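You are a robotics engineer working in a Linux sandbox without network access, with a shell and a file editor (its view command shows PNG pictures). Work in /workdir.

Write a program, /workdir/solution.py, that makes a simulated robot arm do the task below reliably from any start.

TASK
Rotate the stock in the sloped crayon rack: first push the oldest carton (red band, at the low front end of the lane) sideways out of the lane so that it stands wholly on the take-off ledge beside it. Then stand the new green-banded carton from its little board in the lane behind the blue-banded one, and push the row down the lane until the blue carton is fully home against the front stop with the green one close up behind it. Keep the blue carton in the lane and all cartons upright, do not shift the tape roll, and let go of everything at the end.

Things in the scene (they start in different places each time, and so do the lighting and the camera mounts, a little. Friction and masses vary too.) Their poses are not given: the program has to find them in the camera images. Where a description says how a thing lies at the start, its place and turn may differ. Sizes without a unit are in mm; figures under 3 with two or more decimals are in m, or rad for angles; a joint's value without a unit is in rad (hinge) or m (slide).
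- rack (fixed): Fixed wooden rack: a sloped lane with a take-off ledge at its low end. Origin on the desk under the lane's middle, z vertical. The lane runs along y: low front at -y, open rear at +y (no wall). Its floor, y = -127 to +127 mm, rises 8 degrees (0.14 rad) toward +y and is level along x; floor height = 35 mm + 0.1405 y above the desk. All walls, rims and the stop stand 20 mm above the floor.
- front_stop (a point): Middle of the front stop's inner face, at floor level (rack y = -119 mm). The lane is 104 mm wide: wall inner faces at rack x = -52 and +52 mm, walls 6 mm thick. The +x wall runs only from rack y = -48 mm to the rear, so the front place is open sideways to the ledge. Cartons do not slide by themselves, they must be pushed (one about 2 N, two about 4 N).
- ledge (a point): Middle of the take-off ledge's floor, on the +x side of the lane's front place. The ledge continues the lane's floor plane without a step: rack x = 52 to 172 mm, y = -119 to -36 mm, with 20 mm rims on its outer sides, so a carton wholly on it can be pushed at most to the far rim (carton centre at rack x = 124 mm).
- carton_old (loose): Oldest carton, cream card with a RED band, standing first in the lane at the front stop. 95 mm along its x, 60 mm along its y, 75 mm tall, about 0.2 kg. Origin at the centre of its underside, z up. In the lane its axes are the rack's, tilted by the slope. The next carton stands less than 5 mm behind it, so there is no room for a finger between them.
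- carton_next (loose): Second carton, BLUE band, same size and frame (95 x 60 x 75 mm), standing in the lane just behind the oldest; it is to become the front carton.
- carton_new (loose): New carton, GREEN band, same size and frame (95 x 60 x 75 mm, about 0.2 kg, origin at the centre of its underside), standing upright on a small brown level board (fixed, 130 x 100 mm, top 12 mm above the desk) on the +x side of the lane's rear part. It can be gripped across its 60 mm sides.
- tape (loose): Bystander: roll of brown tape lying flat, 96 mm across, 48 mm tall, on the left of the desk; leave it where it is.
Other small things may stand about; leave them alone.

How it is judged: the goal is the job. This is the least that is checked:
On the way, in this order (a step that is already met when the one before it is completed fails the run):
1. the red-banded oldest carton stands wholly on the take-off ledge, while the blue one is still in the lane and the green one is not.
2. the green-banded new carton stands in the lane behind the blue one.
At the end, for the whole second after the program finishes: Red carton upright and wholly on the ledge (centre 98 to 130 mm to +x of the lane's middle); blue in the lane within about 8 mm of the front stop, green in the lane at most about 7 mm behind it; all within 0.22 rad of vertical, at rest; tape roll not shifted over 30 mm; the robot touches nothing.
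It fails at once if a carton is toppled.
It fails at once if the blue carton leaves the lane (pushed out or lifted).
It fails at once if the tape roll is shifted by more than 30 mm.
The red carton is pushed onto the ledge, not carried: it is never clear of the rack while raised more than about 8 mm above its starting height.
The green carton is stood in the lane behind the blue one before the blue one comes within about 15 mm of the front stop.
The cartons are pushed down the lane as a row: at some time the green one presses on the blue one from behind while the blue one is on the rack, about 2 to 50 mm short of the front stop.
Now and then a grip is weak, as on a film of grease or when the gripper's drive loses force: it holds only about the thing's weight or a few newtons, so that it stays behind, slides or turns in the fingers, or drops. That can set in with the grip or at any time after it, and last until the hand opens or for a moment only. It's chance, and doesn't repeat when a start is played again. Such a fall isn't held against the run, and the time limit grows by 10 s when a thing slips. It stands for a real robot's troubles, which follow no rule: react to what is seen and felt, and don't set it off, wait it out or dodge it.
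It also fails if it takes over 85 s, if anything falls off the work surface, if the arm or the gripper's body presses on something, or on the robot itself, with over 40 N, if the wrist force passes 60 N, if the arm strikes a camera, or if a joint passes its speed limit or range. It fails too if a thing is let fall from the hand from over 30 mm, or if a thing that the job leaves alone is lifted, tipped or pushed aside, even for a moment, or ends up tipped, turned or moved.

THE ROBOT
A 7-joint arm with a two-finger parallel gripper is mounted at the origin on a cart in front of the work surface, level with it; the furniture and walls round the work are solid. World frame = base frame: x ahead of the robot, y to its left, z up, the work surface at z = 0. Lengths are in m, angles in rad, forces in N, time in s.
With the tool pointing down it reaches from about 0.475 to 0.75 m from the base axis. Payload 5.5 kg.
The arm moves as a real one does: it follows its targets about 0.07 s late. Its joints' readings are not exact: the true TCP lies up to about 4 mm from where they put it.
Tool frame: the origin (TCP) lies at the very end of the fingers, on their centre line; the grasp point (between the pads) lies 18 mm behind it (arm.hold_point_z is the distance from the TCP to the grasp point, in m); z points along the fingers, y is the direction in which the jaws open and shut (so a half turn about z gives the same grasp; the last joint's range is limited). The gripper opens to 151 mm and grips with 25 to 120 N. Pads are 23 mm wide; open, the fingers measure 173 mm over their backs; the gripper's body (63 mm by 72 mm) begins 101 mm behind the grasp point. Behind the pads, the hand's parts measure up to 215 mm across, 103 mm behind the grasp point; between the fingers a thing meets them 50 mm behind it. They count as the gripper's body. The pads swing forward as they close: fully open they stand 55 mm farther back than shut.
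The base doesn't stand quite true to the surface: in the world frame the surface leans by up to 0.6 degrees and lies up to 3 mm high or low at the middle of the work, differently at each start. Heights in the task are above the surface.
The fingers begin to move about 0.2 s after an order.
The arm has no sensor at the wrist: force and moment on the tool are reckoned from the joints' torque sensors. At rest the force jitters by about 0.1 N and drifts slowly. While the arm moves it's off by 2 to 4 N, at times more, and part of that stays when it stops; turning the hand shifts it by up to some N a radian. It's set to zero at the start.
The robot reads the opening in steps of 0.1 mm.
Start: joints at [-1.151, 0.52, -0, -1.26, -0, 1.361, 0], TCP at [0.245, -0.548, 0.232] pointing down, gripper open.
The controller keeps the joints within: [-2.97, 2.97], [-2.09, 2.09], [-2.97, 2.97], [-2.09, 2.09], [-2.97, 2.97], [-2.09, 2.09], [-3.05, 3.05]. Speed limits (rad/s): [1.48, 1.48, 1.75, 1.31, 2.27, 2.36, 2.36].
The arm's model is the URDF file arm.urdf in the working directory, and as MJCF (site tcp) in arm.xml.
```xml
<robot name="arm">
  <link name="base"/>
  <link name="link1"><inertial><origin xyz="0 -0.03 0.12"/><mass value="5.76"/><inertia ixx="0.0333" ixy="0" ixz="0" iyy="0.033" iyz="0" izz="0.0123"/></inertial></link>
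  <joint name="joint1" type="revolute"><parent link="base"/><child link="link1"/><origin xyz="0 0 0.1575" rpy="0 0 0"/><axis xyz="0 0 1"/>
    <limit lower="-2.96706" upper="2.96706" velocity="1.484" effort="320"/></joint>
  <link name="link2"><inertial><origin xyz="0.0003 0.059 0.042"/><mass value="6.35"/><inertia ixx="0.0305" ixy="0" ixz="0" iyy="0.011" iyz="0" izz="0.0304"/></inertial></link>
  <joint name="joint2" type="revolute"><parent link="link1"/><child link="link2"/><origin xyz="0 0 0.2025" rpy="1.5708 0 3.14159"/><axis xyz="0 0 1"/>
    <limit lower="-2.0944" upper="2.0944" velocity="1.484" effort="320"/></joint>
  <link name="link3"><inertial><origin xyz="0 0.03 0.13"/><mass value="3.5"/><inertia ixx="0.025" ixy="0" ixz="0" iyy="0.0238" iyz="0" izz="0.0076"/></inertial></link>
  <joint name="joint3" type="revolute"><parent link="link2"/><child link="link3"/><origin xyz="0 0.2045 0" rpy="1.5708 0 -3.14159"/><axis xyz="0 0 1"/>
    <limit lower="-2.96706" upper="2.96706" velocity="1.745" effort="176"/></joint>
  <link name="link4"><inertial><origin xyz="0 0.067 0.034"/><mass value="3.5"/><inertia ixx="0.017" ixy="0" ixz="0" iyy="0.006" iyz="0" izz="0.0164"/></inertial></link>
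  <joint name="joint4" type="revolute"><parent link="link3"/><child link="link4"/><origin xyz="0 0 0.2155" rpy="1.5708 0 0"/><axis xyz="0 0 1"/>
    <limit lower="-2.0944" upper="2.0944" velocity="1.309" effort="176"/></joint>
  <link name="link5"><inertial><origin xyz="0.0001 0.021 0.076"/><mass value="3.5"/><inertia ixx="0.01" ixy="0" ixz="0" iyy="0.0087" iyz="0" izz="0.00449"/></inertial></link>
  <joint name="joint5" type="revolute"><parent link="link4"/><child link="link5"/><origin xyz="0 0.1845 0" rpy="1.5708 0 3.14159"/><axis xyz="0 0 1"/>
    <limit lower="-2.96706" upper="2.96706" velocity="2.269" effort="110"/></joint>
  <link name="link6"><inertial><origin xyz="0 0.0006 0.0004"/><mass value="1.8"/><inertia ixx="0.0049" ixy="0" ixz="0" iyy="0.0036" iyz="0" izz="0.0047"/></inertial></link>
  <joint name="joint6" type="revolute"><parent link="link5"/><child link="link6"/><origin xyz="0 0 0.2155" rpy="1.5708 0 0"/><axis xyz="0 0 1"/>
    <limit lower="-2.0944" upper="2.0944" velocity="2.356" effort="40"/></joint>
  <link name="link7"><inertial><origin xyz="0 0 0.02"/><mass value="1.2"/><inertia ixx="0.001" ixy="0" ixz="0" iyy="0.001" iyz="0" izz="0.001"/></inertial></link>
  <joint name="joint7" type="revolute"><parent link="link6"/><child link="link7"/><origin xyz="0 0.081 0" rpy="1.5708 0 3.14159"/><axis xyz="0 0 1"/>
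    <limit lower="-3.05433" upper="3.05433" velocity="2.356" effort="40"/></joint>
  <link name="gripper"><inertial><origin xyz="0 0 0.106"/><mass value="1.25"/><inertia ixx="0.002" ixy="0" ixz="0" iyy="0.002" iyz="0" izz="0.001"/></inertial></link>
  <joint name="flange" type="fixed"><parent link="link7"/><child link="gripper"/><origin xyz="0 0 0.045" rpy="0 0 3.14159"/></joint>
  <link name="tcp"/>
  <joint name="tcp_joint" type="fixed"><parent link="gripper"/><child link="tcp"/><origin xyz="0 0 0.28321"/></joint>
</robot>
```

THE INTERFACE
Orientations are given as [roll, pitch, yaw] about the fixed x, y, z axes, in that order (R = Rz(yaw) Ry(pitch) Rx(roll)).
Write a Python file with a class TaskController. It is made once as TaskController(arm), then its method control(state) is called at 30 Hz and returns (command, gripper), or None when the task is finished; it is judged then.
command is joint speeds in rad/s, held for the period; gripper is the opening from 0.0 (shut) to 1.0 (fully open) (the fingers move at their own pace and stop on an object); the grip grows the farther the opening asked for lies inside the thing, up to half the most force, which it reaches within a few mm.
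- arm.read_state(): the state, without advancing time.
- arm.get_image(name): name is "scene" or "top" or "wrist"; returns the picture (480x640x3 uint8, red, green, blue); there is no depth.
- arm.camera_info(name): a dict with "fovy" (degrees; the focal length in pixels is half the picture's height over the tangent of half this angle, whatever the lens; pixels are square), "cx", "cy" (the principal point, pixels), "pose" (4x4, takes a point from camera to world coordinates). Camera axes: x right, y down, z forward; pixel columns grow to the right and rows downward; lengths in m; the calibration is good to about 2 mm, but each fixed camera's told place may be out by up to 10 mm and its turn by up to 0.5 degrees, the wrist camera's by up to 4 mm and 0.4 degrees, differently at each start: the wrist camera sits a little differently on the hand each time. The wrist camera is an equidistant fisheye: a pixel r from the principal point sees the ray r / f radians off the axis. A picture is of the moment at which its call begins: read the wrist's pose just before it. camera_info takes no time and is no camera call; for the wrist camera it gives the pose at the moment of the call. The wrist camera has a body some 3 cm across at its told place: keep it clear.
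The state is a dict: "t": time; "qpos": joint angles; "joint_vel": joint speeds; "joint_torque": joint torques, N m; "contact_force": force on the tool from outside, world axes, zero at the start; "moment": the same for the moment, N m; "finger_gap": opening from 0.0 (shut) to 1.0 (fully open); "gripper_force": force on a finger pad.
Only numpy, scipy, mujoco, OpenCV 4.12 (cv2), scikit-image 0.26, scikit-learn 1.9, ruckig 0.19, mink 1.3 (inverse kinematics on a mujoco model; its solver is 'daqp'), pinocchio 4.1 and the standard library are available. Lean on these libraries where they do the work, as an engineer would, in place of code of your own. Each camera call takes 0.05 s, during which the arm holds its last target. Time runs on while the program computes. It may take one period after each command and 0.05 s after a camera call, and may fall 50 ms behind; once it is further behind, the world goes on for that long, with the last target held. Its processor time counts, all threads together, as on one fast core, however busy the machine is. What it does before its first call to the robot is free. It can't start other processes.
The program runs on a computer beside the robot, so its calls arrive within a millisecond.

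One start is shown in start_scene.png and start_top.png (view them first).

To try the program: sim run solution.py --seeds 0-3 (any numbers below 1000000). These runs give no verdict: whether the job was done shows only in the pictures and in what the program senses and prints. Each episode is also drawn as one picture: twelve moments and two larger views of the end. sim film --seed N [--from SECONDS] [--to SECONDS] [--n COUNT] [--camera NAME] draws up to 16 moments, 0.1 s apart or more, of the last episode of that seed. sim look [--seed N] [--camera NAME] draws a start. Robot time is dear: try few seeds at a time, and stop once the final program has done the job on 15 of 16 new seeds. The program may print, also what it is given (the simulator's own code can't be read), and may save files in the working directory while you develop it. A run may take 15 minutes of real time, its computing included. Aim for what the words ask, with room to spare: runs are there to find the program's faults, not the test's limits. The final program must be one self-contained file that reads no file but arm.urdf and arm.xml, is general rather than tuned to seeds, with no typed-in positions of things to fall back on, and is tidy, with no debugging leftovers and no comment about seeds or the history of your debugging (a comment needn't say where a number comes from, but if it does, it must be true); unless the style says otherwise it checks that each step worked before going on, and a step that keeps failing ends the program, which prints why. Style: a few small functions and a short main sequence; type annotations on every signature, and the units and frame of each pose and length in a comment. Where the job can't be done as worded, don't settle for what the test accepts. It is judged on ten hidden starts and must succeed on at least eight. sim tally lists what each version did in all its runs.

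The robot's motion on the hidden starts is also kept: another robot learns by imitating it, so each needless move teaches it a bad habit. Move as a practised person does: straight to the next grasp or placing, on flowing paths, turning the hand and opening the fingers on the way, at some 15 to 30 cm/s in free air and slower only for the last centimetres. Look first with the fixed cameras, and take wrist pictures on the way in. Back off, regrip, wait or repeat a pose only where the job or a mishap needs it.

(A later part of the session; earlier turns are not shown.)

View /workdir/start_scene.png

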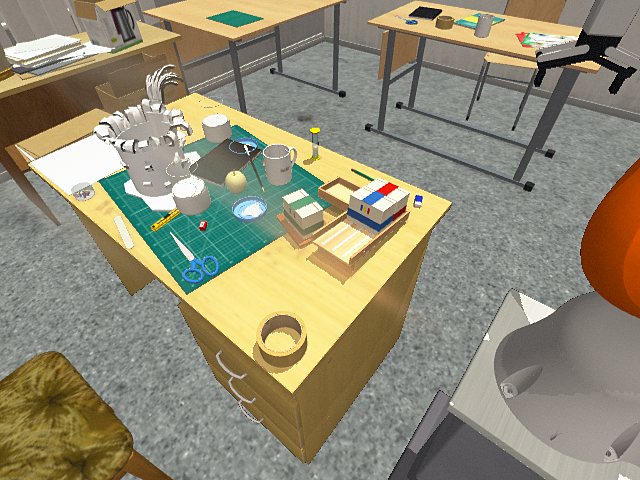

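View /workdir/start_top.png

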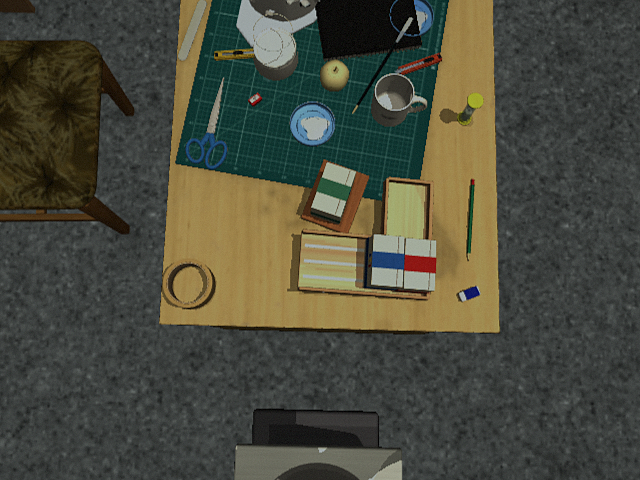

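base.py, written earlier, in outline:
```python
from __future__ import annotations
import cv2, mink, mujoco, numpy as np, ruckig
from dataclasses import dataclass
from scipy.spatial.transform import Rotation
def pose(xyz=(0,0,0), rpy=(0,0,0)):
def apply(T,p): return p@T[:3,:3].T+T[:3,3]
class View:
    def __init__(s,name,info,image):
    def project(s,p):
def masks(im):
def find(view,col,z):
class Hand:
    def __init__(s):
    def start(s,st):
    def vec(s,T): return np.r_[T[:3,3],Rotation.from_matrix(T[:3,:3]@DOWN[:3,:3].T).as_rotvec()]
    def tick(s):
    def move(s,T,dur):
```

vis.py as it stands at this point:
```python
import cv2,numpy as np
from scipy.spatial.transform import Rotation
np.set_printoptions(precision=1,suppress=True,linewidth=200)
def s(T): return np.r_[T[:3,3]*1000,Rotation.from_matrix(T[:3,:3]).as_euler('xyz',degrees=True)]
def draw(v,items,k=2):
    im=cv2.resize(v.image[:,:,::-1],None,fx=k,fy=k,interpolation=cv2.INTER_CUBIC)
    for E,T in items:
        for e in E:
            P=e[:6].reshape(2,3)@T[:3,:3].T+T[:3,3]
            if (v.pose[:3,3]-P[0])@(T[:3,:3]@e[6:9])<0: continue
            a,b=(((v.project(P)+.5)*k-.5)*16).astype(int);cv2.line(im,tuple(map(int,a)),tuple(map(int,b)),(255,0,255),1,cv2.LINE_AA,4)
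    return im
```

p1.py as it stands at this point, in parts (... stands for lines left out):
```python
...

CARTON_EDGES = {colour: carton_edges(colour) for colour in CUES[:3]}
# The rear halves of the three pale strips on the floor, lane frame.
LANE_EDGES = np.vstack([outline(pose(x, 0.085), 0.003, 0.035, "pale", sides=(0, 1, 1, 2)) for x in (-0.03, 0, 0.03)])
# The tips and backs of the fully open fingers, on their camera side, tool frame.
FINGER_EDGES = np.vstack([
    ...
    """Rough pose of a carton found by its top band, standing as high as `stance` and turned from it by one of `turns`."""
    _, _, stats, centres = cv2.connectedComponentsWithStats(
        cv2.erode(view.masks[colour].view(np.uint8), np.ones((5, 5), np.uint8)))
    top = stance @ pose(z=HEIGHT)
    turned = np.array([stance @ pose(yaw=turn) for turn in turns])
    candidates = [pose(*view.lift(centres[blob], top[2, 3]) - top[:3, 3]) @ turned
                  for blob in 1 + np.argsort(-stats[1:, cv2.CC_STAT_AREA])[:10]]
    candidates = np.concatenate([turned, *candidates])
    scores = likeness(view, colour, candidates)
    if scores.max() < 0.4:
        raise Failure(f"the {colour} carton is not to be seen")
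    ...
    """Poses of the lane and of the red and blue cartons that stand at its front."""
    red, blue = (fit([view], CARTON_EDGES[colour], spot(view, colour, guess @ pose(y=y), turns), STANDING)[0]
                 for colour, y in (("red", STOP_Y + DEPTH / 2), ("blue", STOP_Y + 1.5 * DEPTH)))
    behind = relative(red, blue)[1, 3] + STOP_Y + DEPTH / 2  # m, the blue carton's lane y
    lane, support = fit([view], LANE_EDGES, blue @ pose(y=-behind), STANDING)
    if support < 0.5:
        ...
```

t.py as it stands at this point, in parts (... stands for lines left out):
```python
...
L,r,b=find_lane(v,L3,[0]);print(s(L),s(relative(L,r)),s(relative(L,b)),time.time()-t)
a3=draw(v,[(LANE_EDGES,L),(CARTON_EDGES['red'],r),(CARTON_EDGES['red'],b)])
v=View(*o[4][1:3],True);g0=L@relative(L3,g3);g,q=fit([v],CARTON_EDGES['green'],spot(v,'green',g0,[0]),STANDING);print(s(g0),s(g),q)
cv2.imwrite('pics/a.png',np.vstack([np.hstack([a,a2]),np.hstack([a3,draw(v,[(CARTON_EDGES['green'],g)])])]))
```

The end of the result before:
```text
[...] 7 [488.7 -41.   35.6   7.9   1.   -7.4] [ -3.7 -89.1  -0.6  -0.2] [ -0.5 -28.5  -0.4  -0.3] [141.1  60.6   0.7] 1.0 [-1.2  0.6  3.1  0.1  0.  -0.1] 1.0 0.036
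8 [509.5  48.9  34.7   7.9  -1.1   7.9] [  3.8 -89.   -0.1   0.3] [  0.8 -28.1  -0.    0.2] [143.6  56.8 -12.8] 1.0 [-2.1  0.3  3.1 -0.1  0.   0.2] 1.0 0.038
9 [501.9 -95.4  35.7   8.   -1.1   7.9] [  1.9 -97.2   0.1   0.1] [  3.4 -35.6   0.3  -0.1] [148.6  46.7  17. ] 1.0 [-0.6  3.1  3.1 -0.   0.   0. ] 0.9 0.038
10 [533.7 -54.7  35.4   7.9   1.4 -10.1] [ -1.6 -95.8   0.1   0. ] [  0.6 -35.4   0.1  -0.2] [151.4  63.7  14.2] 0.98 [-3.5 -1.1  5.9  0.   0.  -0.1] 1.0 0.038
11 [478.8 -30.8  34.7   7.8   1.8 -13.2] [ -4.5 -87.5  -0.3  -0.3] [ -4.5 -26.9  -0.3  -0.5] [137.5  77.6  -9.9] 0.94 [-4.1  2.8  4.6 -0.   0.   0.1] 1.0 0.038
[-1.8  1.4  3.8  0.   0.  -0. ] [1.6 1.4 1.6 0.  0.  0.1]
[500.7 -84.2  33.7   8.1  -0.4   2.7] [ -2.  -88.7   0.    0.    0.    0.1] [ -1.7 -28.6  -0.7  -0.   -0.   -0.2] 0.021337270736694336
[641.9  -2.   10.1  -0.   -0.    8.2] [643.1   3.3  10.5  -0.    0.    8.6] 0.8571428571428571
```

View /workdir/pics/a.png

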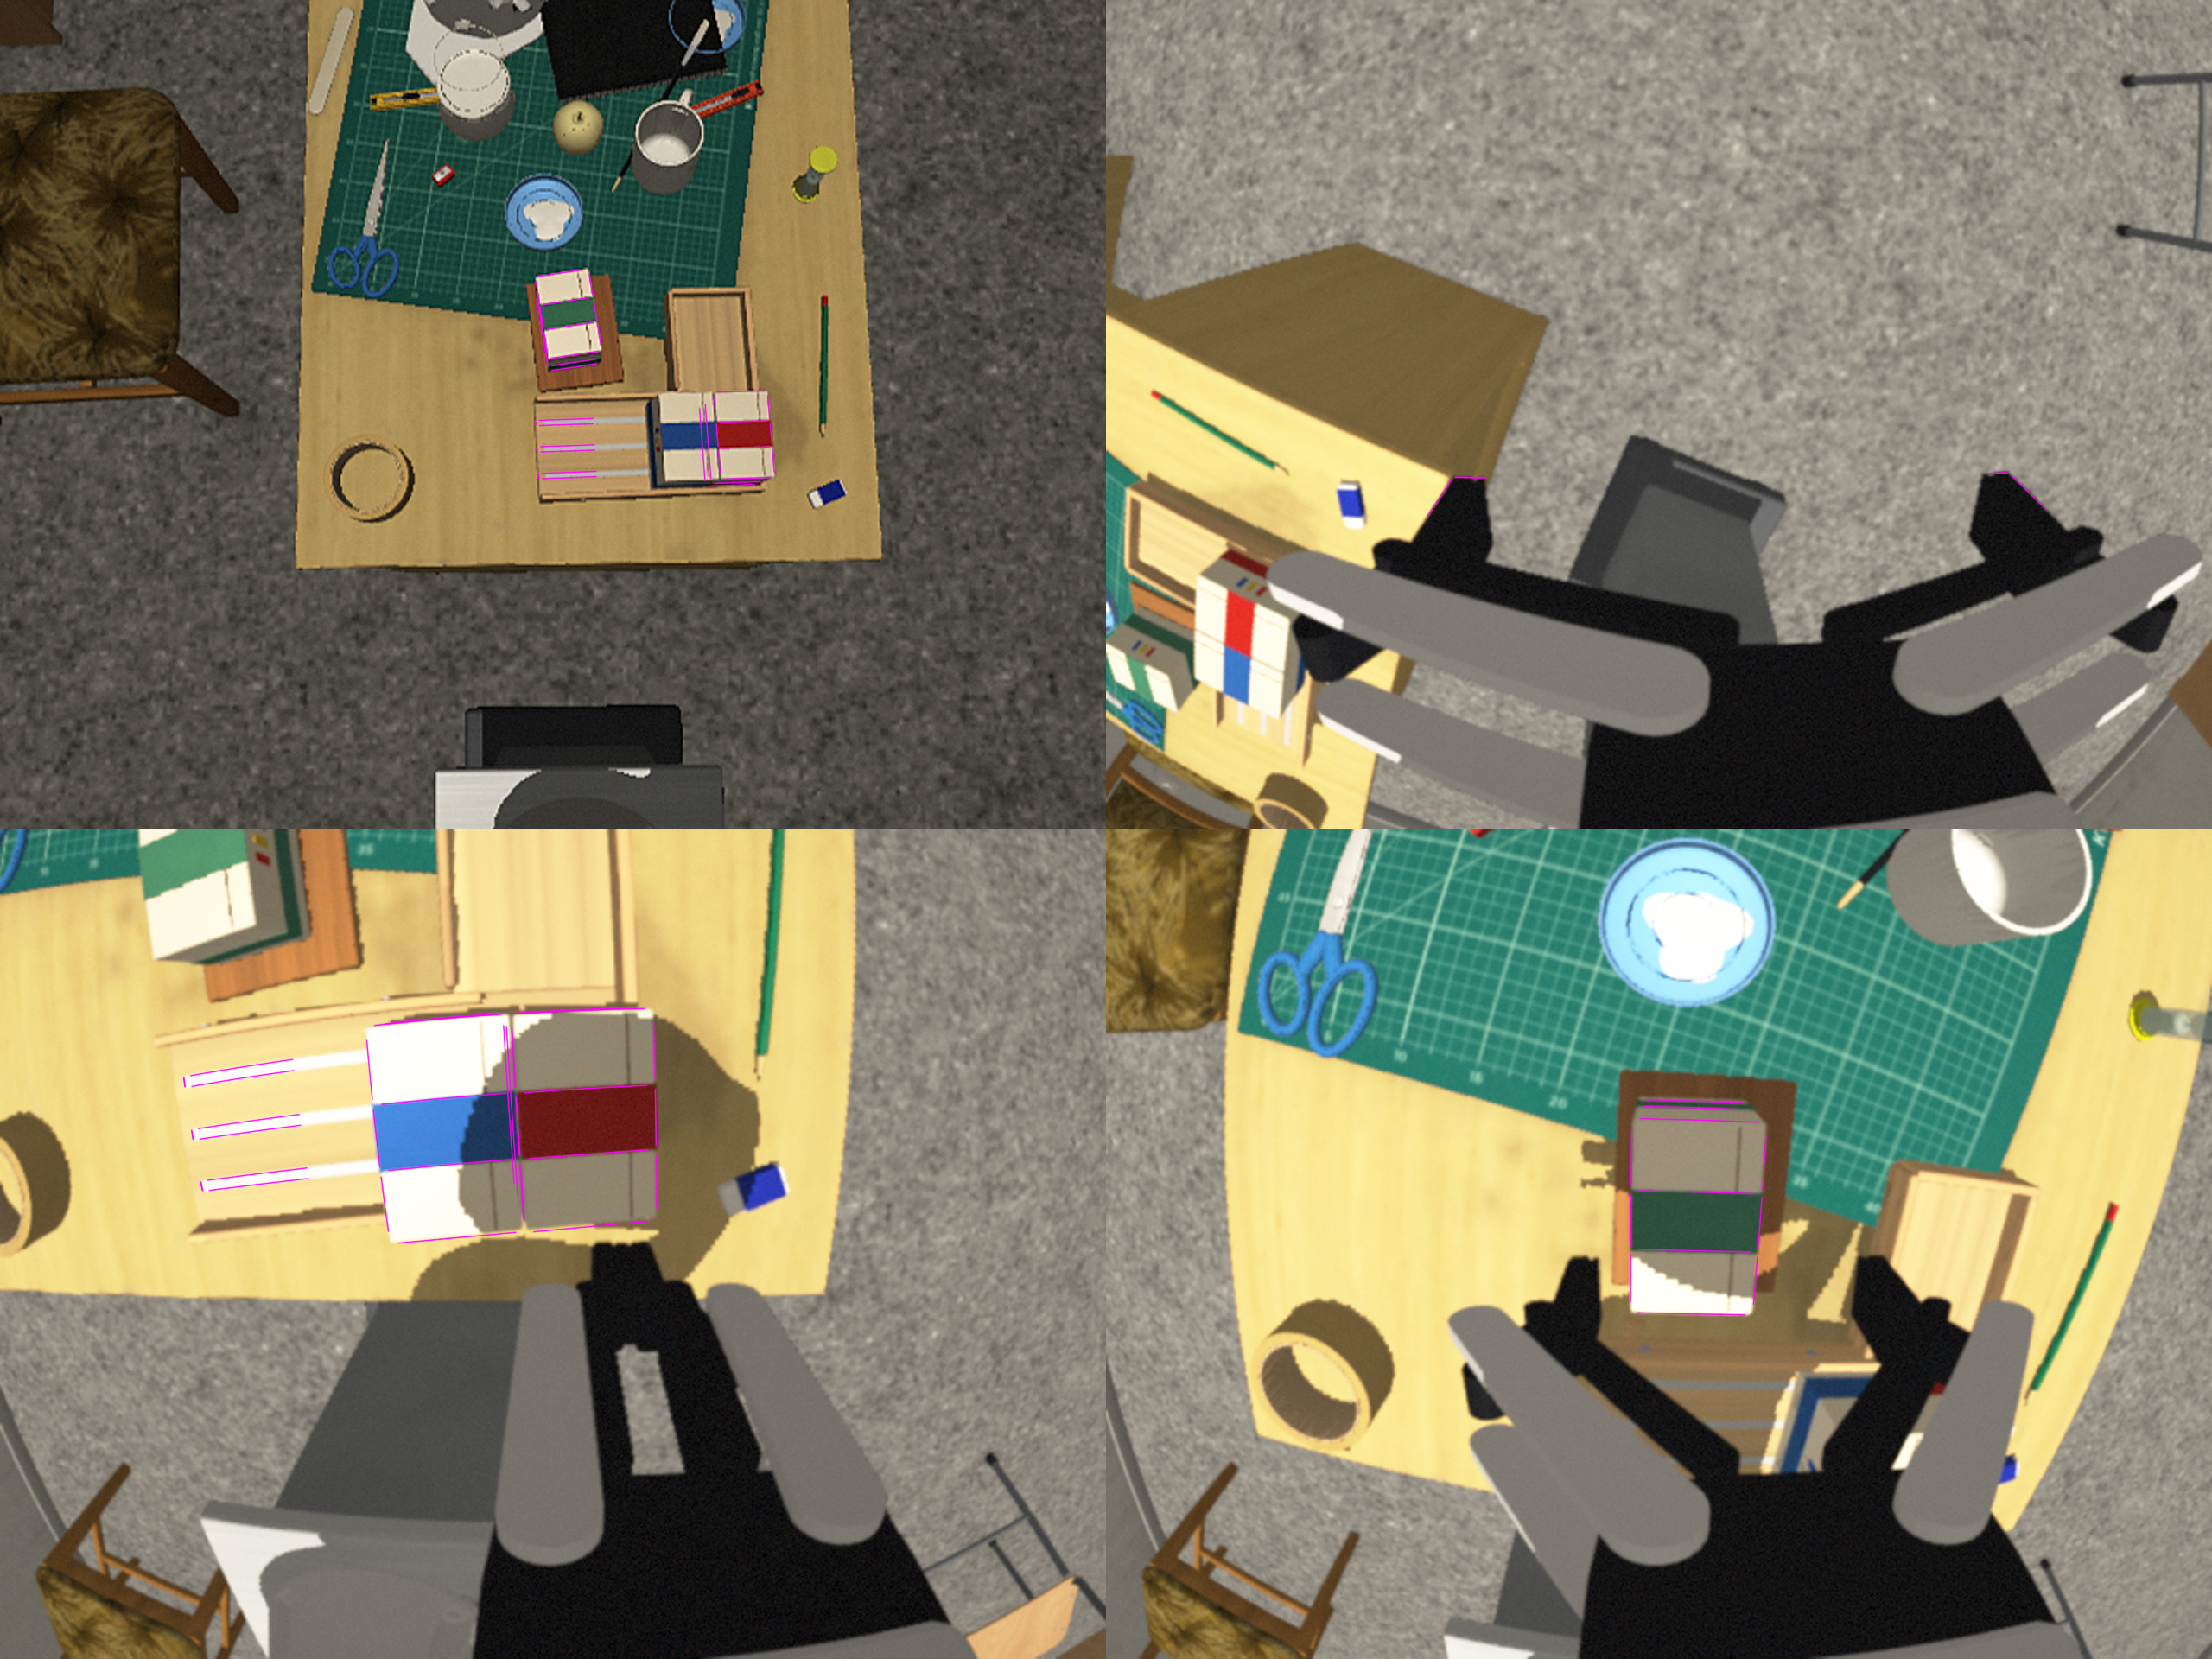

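```bash
cd /workdir; python3 - <<'E'
s=open('p1.py').read()
s=s.replace('sides=(0, 1, 1, 2))','sides=(0, 2))').replace('pose(x, 0.085), 0.003, 0.035','pose(x, 0.075), 0.003, 0.045')
s=s.replace('''    top = stance @ pose(z=HEIGHT)
    turned = np.array([stance @ pose(yaw=turn) for turn in turns])
    candidates = [pose(*view.lift(centres[blob], top[2, 3]) - top[:3, 3]) @ turned
                  for blob in 1 + np.argsort(-stats[1:, cv2.CC_STAT_AREA])[:10]]
    candidates = np.concatenate([turned, *candidates])
''','''    top = (stance @ pose(z=HEIGHT))[:3, 3]
    turned = np.array([pose(yaw=turn) @ pose(*-top) @ stance for turn in turns])
    tops = [view.lift(centres[blob], top[2]) for blob in 1 + np.argsort(-stats[1:, cv2.CC_STAT_AREA])[:10]]
    candidates = np.concatenate([pose(*place) @ turned for place in (top, *tops)])
''')
s=s.replace("behind = relative(red, blue)[1, 3] + STOP_Y + DEPTH / 2","behind = relative(red, blue)[1, 3] + STOP_Y + DEPTH / 2 + 0.001")
open('p1.py','w').write(s)
E
python3 t.py
cat > p2.py <<'E'


# ---------------------------------------------------------------- motion

FAST, NEAR, PUSH, CREEP = 0.28, 0.15, 0.08, 0.012  # m/s: in free air, near things, pushing, feeling for contact
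TURN_RADIUS = 0.25  # m of travel that a radian of the hand's turn counts as
JOINT_SPEEDS = 0.85 * np.array([1.48, 1.48, 1.75, 1.31, 2.27, 2.36, 2.36])  # rad/s
FORCE_LIMIT = 35.0  # N on the tool, beyond which the job is given up


def to_vector(tool: Pose) -> np.ndarray:
    """A tool pose as position (m) and rotation vector away from DOWN (rad), world axes."""
    return np.append(tool[:3, 3], Rotation.from_matrix(tool[:3, :3] @ DOWN[:3, :3].T).as_rotvec())


def to_pose(vector: np.ndarray) -> Pose:
    """Inverse of to_vector."""
    tool = pose(*vector[:3])
    tool[:3, :3] = Rotation.from_rotvec(vector[3:]).as_matrix() @ DOWN[:3, :3]
    return tool


class Stroke:
    """A straight, jerk-limited change of the tool vector. Strokes that overlap in time add up to a rounded path."""

    def __init__(self, change: np.ndarray, speed: float) -> None:
        self.change, self.time = change, 0.0
        self.length = max(np.linalg.norm(change[:3]), TURN_RADIUS * np.linalg.norm(change[3:]), 1e-5)  # m
        self.left = self.length  # m
        plan = ruckig.InputParameter(1)
        plan.current_position, plan.target_position = [self.length], [0.0]
        plan.max_velocity, plan.max_acceleration, plan.max_jerk = [speed], [0.8], [6.0]
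        self.profile = ruckig.Trajectory(1)
        ruckig.Ruckig(1).calculate(plan, self.profile)

    def advance(self) -> np.ndarray:
        """Go on by one period; returns the change that is still to come."""
        self.time += PERIOD
        self.left = self.profile.at_time(self.time)[0][0] if self.time < self.profile.duration else 0.0
        return self.change * self.left / self.length


class Robot:
    """The arm, its gripper and its cameras. Methods that take time yield one command per period."""

    def __init__(self, arm: Any) -> None:
        model = mujoco.MjModel.from_xml_path("arm.xml")
        self.tool_task = mink.FrameTask("tcp", "site", position_cost=1.0, orientation_cost=0.2)
        self.elbow_task = mink.PostureTask(model, cost=[0, 0, 0.02, 0, 0, 0, 0], gain=0.1)
        self.elbow_task.set_target(np.zeros(7))
        self.limits = [mink.ConfigurationLimit(model, gain=0.3, min_distance_from_limits=0.025),
                       mink.VelocityLimit(model, {f"joint{i + 1}": top for i, top in enumerate(JOINT_SPEEDS)})]
        self.arm, self.state = arm, arm.read_state()
        self.ordered, self.measured = (mink.Configuration(model, self.state["qpos"]) for _ in range(2))
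        self.goal = to_vector(self.tool())  # where the strokes under way end
        self.strokes: list[Stroke] = []
        self.opening = MAX_GAP  # m, ordered
        self.mount_fix = np.eye(4)  # the wrist camera's true pose in the frame of its told pose

    def tool(self) -> Pose:
        """The tool's pose according to the joints."""
        self.measured.update(self.state["qpos"])
        return self.measured.get_transform_frame_to_world("tcp", "site").as_matrix()

    def gap(self) -> float:
        """The opening between the pads (m)."""
        return self.state["finger_gap"] * MAX_GAP

    def look(self, camera: str = "wrist") -> View:
        """Take a picture. The arm halts for it, so this belongs at the slow points of a path."""
        self.state = self.arm.read_state()
        view = View(self.arm.camera_info(camera), self.arm.get_image(camera), fisheye=camera == "wrist")
        if camera == "wrist":
            view.pose = view.pose @ self.mount_fix
        return view

    def calibrate_wrist(self) -> None:
        """Correct the wrist camera's mount from where it sees the fully open fingers."""
        view, tool = self.look(), self.tool()
        seen, support = fit([view], FINGER_EDGES, tool, [0.003] * 6)
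        if support > 0.6:
            self.mount_fix = relative(view.pose, tool @ relative(seen, view.pose))

    def step(self) -> Command:
        """The command for the next period."""
        if np.linalg.norm(self.state["contact_force"]) > FORCE_LIMIT:
            raise Failure("the hand ran into something")
        target = to_pose(self.goal - sum(stroke.advance() for stroke in self.strokes))
        self.strokes = [stroke for stroke in self.strokes if stroke.left > 0]
        self.tool_task.set_target(mink.SE3.from_matrix(target))
        speeds = mink.solve_ik(self.ordered, [self.tool_task, self.elbow_task], PERIOD, "daqp",
                               damping=1e-6, limits=self.limits)
        self.ordered.integrate_inplace(speeds, PERIOD)
        return speeds, self.opening / MAX_GAP

    def move(self, tool: Pose, speed: float, blend: float = 0.0, until: Callable[[], bool] = bool) -> Steps:
        """Head for a tool pose; hand over `blend` m short of it, or once `until()` holds, and then return True."""
        stroke = Stroke(to_vector(tool) - self.goal, speed)
        self.goal = to_vector(tool)
        self.strokes.append(stroke)
        while stroke.left > blend:
            if until():
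                return True
            yield self.step()
        return False

    def halt(self) -> None:
        """Drop the strokes under way."""
        self.strokes = []
        self.goal = to_vector(self.ordered.get_transform_frame_to_world("tcp", "site").as_matrix())

    def wait(self, seconds: float, until: Callable[[], bool] = bool) -> Steps:
        """Let the strokes under way run on for a time, or until `until()` holds."""
        for _ in range(round(seconds / PERIOD)):
            if until():
                return
            yield self.step()

    def feel(self, direction: np.ndarray, travel: float, force: float) -> Steps:
        """Creep on along a world direction, at most `travel` m; stop and return True on `force` N more resistance."""
        before = self.state["contact_force"]
        met = yield from self.move(pose(*direction * travel) @ to_pose(self.goal), CREEP,
                                   until=lambda: (before - self.state["contact_force"]) @ direction > force)
        self.halt()
        return met
E
cat > p3.py <<'E'


# ---------------------------------------------------------------- the job

OVERHEAD = HEIGHT + 0.035  # m above a floor: fingertip height for travelling over the cartons on it
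GRIP_Z = 0.031  # m, carton frame: tool height in the grasp
FINGER_ROOM = 0.033  # m, lane y: left between the blue and the green carton for the opening finger
MIN_REACH, HAND_LENGTH = 0.415, 0.409  # m: least distance from base axis to wrist; from wrist to fingertips


def refind(view: View, colour: str, stance: Pose) -> Pose:
    """Exact pose of a carton that stands about as `stance` says."""
    carton, support = fit([view], CARTON_EDGES[colour], spot(view, colour, stance, np.linspace(-0.3, 0.3, 13)), STANDING)
    if support < 0.35:
        raise Failure(f"the {colour} carton does not stand as it should")
    return carton


def beside_red(lane: Pose, red: Pose, height: float) -> Pose:
    """Tool pose just short of the red carton's near end, `height` m over the floor, leaning if too near the base."""
    x, y, _ = relative(lane, red)[:3, 3]
    tip = lane @ pose(x - LENGTH / 2 - PAD_X - 0.012, y - 0.001, 0.031)
    wrist = tip @ pose(z=HAND_LENGTH)
    lean = max(-0.02, (MIN_REACH - np.hypot(*wrist[:2, 3])) / HAND_LENGTH)
    return tip @ pose(z=height - 0.031, pitch=lean) @ DOWN


def push_red_out(robot: Robot, lane: Pose, red: Pose) -> Steps:
    yield from robot.move(beside_red(lane, red, OVERHEAD), NEAR, blend=0.008)
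    yield from robot.move(beside_red(lane, red, 0.031), NEAR, blend=0.008)
    y = relative(lane, red)[1, 3]
    end = lane @ pose(LEDGE_X - LENGTH / 2 - PAD_X, y - 0.001, 0.031)
    yield from robot.move(end @ pose(pitch=-0.02) @ DOWN, PUSH)
    red = refind(robot.look(), "red", lane @ pose(LEDGE_X, y))
    print("red", S(relative(lane, red)))
    yield from robot.move(end @ pose(x=-0.005) @ DOWN, NEAR, blend=0.004)
    yield from robot.move(end @ pose(x=-0.008, z=OVERHEAD - 0.031) @ DOWN, FAST, blend=0.05)
    robot.opening = DEPTH + 0.026
    yield from robot.wait(0.1)


def pick_green(robot: Robot, green: Pose) -> Steps:
    yield from robot.move(green @ pose(z=OVERHEAD) @ DOWN, FAST, blend=0.001)
    green = refind(robot.look(), "green", green)
    yield from robot.move(green @ pose(z=GRIP_Z) @ DOWN, NEAR, blend=0.012)
    robot.opening = DEPTH - 0.012
    yield from robot.wait(1.5, until=lambda: robot.state["gripper_force"] > 25)
    return relative(robot.tool(), green)


def place_green(robot: Robot, lane: Pose, blue: Pose, held: Pose) -> Steps:
    place = lane @ pose(y=relative(lane, blue)[1, 3] + DEPTH + FINGER_ROOM)
    over = place @ pose(z=WALL_Z + 0.015)
    green = robot.tool() @ held
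    yield from robot.move(pose(z=over[2, 3] + 0.005 - green[2, 3]) @ robot.tool(), FAST, blend=0.02)
    yield from robot.move(over @ np.linalg.inv(held), FAST, blend=0.001)
    view = robot.look()
    green, support = fit([view], CARTON_EDGES["green"], robot.tool() @ held, (0.005, 0.002, 0.005, 0.01, 0.05, 0.01))
    print("inhand", S(relative(robot.tool() @ held, green)), support)
    b, q = fit([view], CARTON_EDGES["blue"], blue, STANDING)
    print("blue", S(relative(lane, b)), q)
    held = relative(robot.tool(), green)
    yield from robot.move(over @ np.linalg.inv(held), NEAR, blend=0.002)
    yield from robot.move(place @ pose(z=0.004) @ np.linalg.inv(held), PUSH, blend=0.001)
    met = yield from robot.feel(-lane[:3, 2], 0.012, 4.0)
    yield from robot.wait(0.1)
    print("touch", met, S(relative(lane, robot.tool() @ held)))
    robot.opening = DEPTH + 0.014
    yield from robot.wait(1.0, until=lambda: robot.gap() > DEPTH + 0.008)
    yield from robot.move(place @ pose(z=HEIGHT + 0.018) @ DOWN, NEAR, blend=0.02)
    return place


def push_row_home(robot: Robot, lane: Pose, green: Pose) -> Steps:
    lean = pose(roll=-0.42) @ DOWN
    y = relative(lane, green)[1, 3] + DEPTH / 2 + PAD_Y
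    robot.opening = 0.0
    yield from robot.move(lane @ pose(0, y + 0.02, HEIGHT + 0.018) @ lean, FAST, blend=0.02)
    yield from robot.wait(1.0, until=lambda: robot.gap() < 0.02)
    yield from robot.move(lane @ pose(0, y + 0.008, 0.013) @ lean, NEAR, blend=0.006)
    yield from robot.move(lane @ pose(0, STOP_Y + 2 * DEPTH + PAD_Y + 0.004, 0.013) @ lean, PUSH, blend=0.001)
    met = yield from robot.feel(-lane[:3, 1], 0.012, 5.0)
    yield from robot.wait(0.1)
    print("home", met, S(relative(lane, robot.tool())))
    yield from robot.move(lane @ pose(0, STOP_Y + 2 * DEPTH + PAD_Y + 0.03, 0.06) @ lean, NEAR)
    view = robot.look()
    for c, y in (("blue", STOP_Y + DEPTH / 2), ("green", STOP_Y + 1.5 * DEPTH)):
        b, q = fit([view], CARTON_EDGES[c], lane @ pose(y=y), STANDING)
        print(c, S(relative(lane, b)), q)


def rotate_stock(robot: Robot) -> Steps:
    """The main sequence."""
    turns = np.radians(np.arange(-90, 90, 5))
    overview = robot.look("top")
    rough_lane, red, _ = find_lane(overview, pose(z=FLOOR_Z, roll=SLOPE), turns)
    green = refind(overview, "green", spot(overview, "green", pose(z=BOARD_Z), turns))
    robot.calibrate_wrist()
    robot.opening = 0.0
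    yield from robot.move(beside_red(rough_lane, red, OVERHEAD), FAST, blend=0.001)
    lane, red, blue = find_lane(robot.look(), rough_lane, [0.0])
    print("fix", S(robot.mount_fix), "lane", S(rough_lane), S(lane), "\n red", S(relative(lane, red)), "blue", S(relative(lane, blue)))
    yield from push_red_out(robot, lane, red)
    held = yield from pick_green(robot, lane @ relative(rough_lane, green))
    green = yield from place_green(robot, lane, blue, held)
    yield from push_row_home(robot, lane, green)


class TaskController:
    """Runs the main sequence, one command per call."""

    def __init__(self, arm: Any) -> None:
        self.robot = Robot(arm)
        self.steps = rotate_stock(self.robot)

    def control(self, state: dict[str, Any]) -> Command | None:
        self.robot.state = state
        try:
            return next(self.steps, None)
        except Failure as failure:
            print(f"Stopped: {failure}.")
            return None
E
cat > hook.py <<'E'

import pickle as _pk, time as _tm
np.set_printoptions(precision=1,suppress=True,linewidth=200)
def S(T): return np.r_[T[:3,3]*1000,Rotation.from_matrix(T[:3,:3]).as_euler('xyz',degrees=True)]
_LOG={'st':[],'views':[],'fits':[]}
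_look=Robot.look
def _l(self,camera='wrist'):
    v=_look(self,camera);v.idx=len(_LOG['views'])
    _LOG['views'].append((dict(self.arm.camera_info(camera),pose=v.pose),v.image,v.fisheye,self.state['t'],self.tool()));return v
Robot.look=_l
_fit=fit
def fit(views,edges,guess,spread):
    r=_fit(views,edges,guess,spread)
    for v in views:_LOG['fits'].append((v.idx,edges,guess,*r))
    return r
_ctl=TaskController.control
def _c(self,st):
    r=_ctl(self,st);_LOG['st'].append((st,self.robot.tool(),r))
    if r is None:
        k=int(_LOG['views'][0][0]['pose'][0,3]*1e7)%100000
        _pk.dump(_LOG,open(f'data/run{k}.pkl','wb'));print('LOG',k,'supports',[round(float(f[4]),2) for f in _LOG['fits']])
    return r
TaskController.control=_c
E
cat > go.sh <<'E'
#!/bin/bash
cat p1.py p2.py p3.py > solution.py; cat solution.py hook.py $2 > dev.py
sim run dev.py --seeds $1 > out.txt; cat out.txt
awk '/^seed [0-9]+:/{s=$2+0} /LOG/{print "mv data/run"$2".pkl data/r"s".pkl"}' out.txt | sh
E
chmod +x go.sh; ./go.sh 3
```

```text
0 [ 548.6 -116.3   35.2    8.    -0.1  -14.4] [  2.1 -89.2  -0.2   0.1] [  1.6 -28.2  -0.1  -0.1] [149.   40.1 -20.7] 1.0 [-3.   2.4  2.6  0.1  0.  -0.1] 1.0 0.068
1 [494.4  47.7  34.2   8.   -0.4  12.7] [  0.7 -89.2   0.2   0.2] [  0.4 -28.8   0.3   0.1] [143.3  70.5  11.8] 1.0 [-2.6 -1.1  3.2  0.   0.  -0.1] 1.0 0.054
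2 [506.2 -29.1  35.1   7.9  -1.1 -12. ] [  0.7 -89.2  -0.2   0. ] [ -1.5 -28.4  -0.1   0. ] [142.   55.8   9.4] 1.0 [-4.   2.1  4.1 -0.1  0.   0.2] 1.0 0.061
3 [504.9 -93.   35.6   8.1  -0.3   2.5] [ -1.6 -89.2  -0.4  -0.2] [ -2.2 -27.6  -0.2  -0.4] [144.8  78.8   5.4] 1.0 [-0.7  1.5  2.7  0.   0.  -0.1] 1.0 0.06
4 [480.1  28.1  34.1   7.9  -0.9   1.7] [  0.3 -89.2   0.4  -0. ] [  2.8 -28.6   0.4   0.2] [142.3  77.8   3.6] 1.0 [-0.4  1.6  7.2  0.1  0.  -0.1] 1.0 0.053
5 [523.6   6.9  33.8   7.9  -1.1  -6.9] [ -1.  -89.2   0.3   0.1] [ -1.1 -28.8   0.4   0.2] [147.   64.4  21.5] 1.0 [ 1.5  2.3  5.2  0.  -0.  -0. ] 1.0 0.057
6 [491.6 -61.3  34.6   7.4  -2.9  -3.8] [  3.3 -89.2  -0.3  -0. ] [  2.8 -28.7   0.2  -0.3] [138.7  95.   18.5] 0.93 [-0.9  2.6  1.1  0.   0.  -0.1] 1.0 0.061
7 [488.8 -40.8  35.2   8.   -0.3  -7.6] [ -2.  -89.2  -0.3  -0.2] [  1.3 -28.6  -0.3  -0.2] [140.4  60.3   0.7] 1.0 [-1.2  0.6  3.1  0.1  0.  -0.1] 1.0 0.05
8 [509.4  49.2  34.7   7.9  -1.1   7.9] [  2.1 -89.2   0.2   0.1] [  0.9 -28.5   0.   -0. ] [143.6  56.5 -12.7] 1.0 [-2.1  0.3  3.1 -0.1  0.   0.2] 1.0 0.053
9 [ 502.5 -103.4   35.     8.1   -0.4    7.7] [  2.9 -89.2  -0.1   0.1] [  3.1 -27.5   0.1   0.1] [149.2  55.4  17.2] 1.0 [-0.6  3.1  3.1 -0.   0.   0. ] 0.9 0.055
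10 [532.7 -61.   33.8   8.   -0.6 -10.4] [  1.1 -89.2   0.6   0.1] [  3.3 -28.8   0.5   0.1] [150.2  70.2  14.2] 0.98 [-3.5 -1.1  5.9  0.   0.  -0.1] 1.0 0.054
11 [479.4 -28.9  34.2   8.   -0.2 -13.4] [ -2.1 -89.2   0.6  -0.1] [ -2.  -28.5   0.2  -0.1] [136.3  75.4 -10. ] 0.94 [-4.1  2.8  4.6 -0.   0.   0.1] 1.0 0.049
[-1.8  1.4  3.8  0.   0.  -0. ] [1.6 1.4 1.6 0.  0.  0.1]
[500.8 -83.7  33.9   8.1  -0.4   2.8] [ -2.3 -89.2  -0.2   0.    0.    0. ] [ -1.9 -29.   -1.1  -0.   -0.   -0.2] 0.031046390533447266
[641.6   6.2  11.1  -0.   -0.    8.3] [643.2   3.3  10.8  -0.   -0.    8.6] 0.8571428571428571
seed 3: ran (16.72 s)
  peaks (forces smoothed over 0.04 s; joint_speed as a share of its limit): {'wrist_N': 11.77, 'joint_speed': 0.72}
  printed:
    fix [-1.5  0.2 -2.8 -0.   0.   0.1] lane [504.9 -92.9  35.6   8.1  -0.3   2.4] [501.9 -83.   35.1   8.1  -0.4   2.7] 
     red [ -2.6 -89.2  -2.5  -0.   -0.    0.1] blue [ -2.  -27.4  -2.6  -0.   -0.   -0.1]
    red [112.3 -90.9  -2.6  -0.    0.8  -1.2]
    inhand [ 0.2  0.5 -1.   0.2  0.2 -0. ] 0.6875
    blue [ -1.2 -29.7  -1.4  -0.1   0.    0.4] 0.5
    touch True [ 0.1 65.6 -1.7 -0.  -0.  -0. ]
    home True [  0.    4.8  12.9 156.    0.    0. ]
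    blue [ -1.9 -91.2  -1.1   0.    0.   -0.1] 0.5806451612903226
    green [  0.3 -30.6  -0.4  -0.1   0.    0.1] 0.5967741935483871
    LOG 15104 supports [0.69, 1.0, 1.0, 1.0, 1.0, 0.93, 0.93, 1.0, 0.74, 0.83, 0.69, 0.5, 0.58, 0.6]
seed 3 drawn, picture: /workdir/pics/film_14_3.png
1 run
```

View /workdir/pics/film_14_3.png

```bash
cd /workdir; cat > show.py <<'E'
from p1 import *
from vis import *
import pickle,sys
L=pickle.load(open(f'data/r{sys.argv[1]}.pkl','rb'))
ims=[]
for i,x in enumerate(L['views']):
    if i<2: continue
    im=cv2.resize(draw(View(*x[:3]),[(f[1],f[3]) for f in L['fits'] if f[0]==i]),(720,540),interpolation=cv2.INTER_AREA)
    cv2.putText(im,f'{i} t={x[3]:.1f}',(5,25),0,.8,(0,0,255),2);ims.append(im)
ims=ims[-12:]
while len(ims)%3: ims.append(ims[0]*0)
im=np.vstack([np.hstack(ims[i:i+3]) for i in range(0,len(ims),3)])
t=np.array([x[0]['t'] for x in L['st']]);F=np.array([x[0]['contact_force'] for x in L['st']]);P=np.array([x[1][:3,3] for x in L['st']])
sp=np.r_[0,np.linalg.norm(np.diff(P,axis=0),axis=1)/np.diff(t)]
pl=np.full((500,2160,3),255,np.uint8)
def line(y,c): cv2.polylines(pl,[np.c_[t/t[-1]*2150,y].astype(np.int32)],False,c,1,cv2.LINE_AA)
for k in range(int(t[-1])+1): x=int(k/t[-1]*2150);pl[:,x]=220;cv2.putText(pl,str(k),(x,15),0,.5,(0,0,0))
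for y in range(0,500,50): pl[y]=220
for k,c in enumerate([(0,0,255),(0,160,0),(255,0,0)]): line(150-F[:,k]*10,c)
line(499-sp*500,(0,0,0));line(499-np.array([x[0]['gripper_force'] for x in L['st']])*2.5,(255,0,255));line(499-np.array([x[0]['finger_gap'] for x in L['st']])*151,(0,160,255))
cv2.imwrite('pics/a.png',np.vstack([im,pl]))
E
python3 show.py 3
```

View /workdir/pics/a.png

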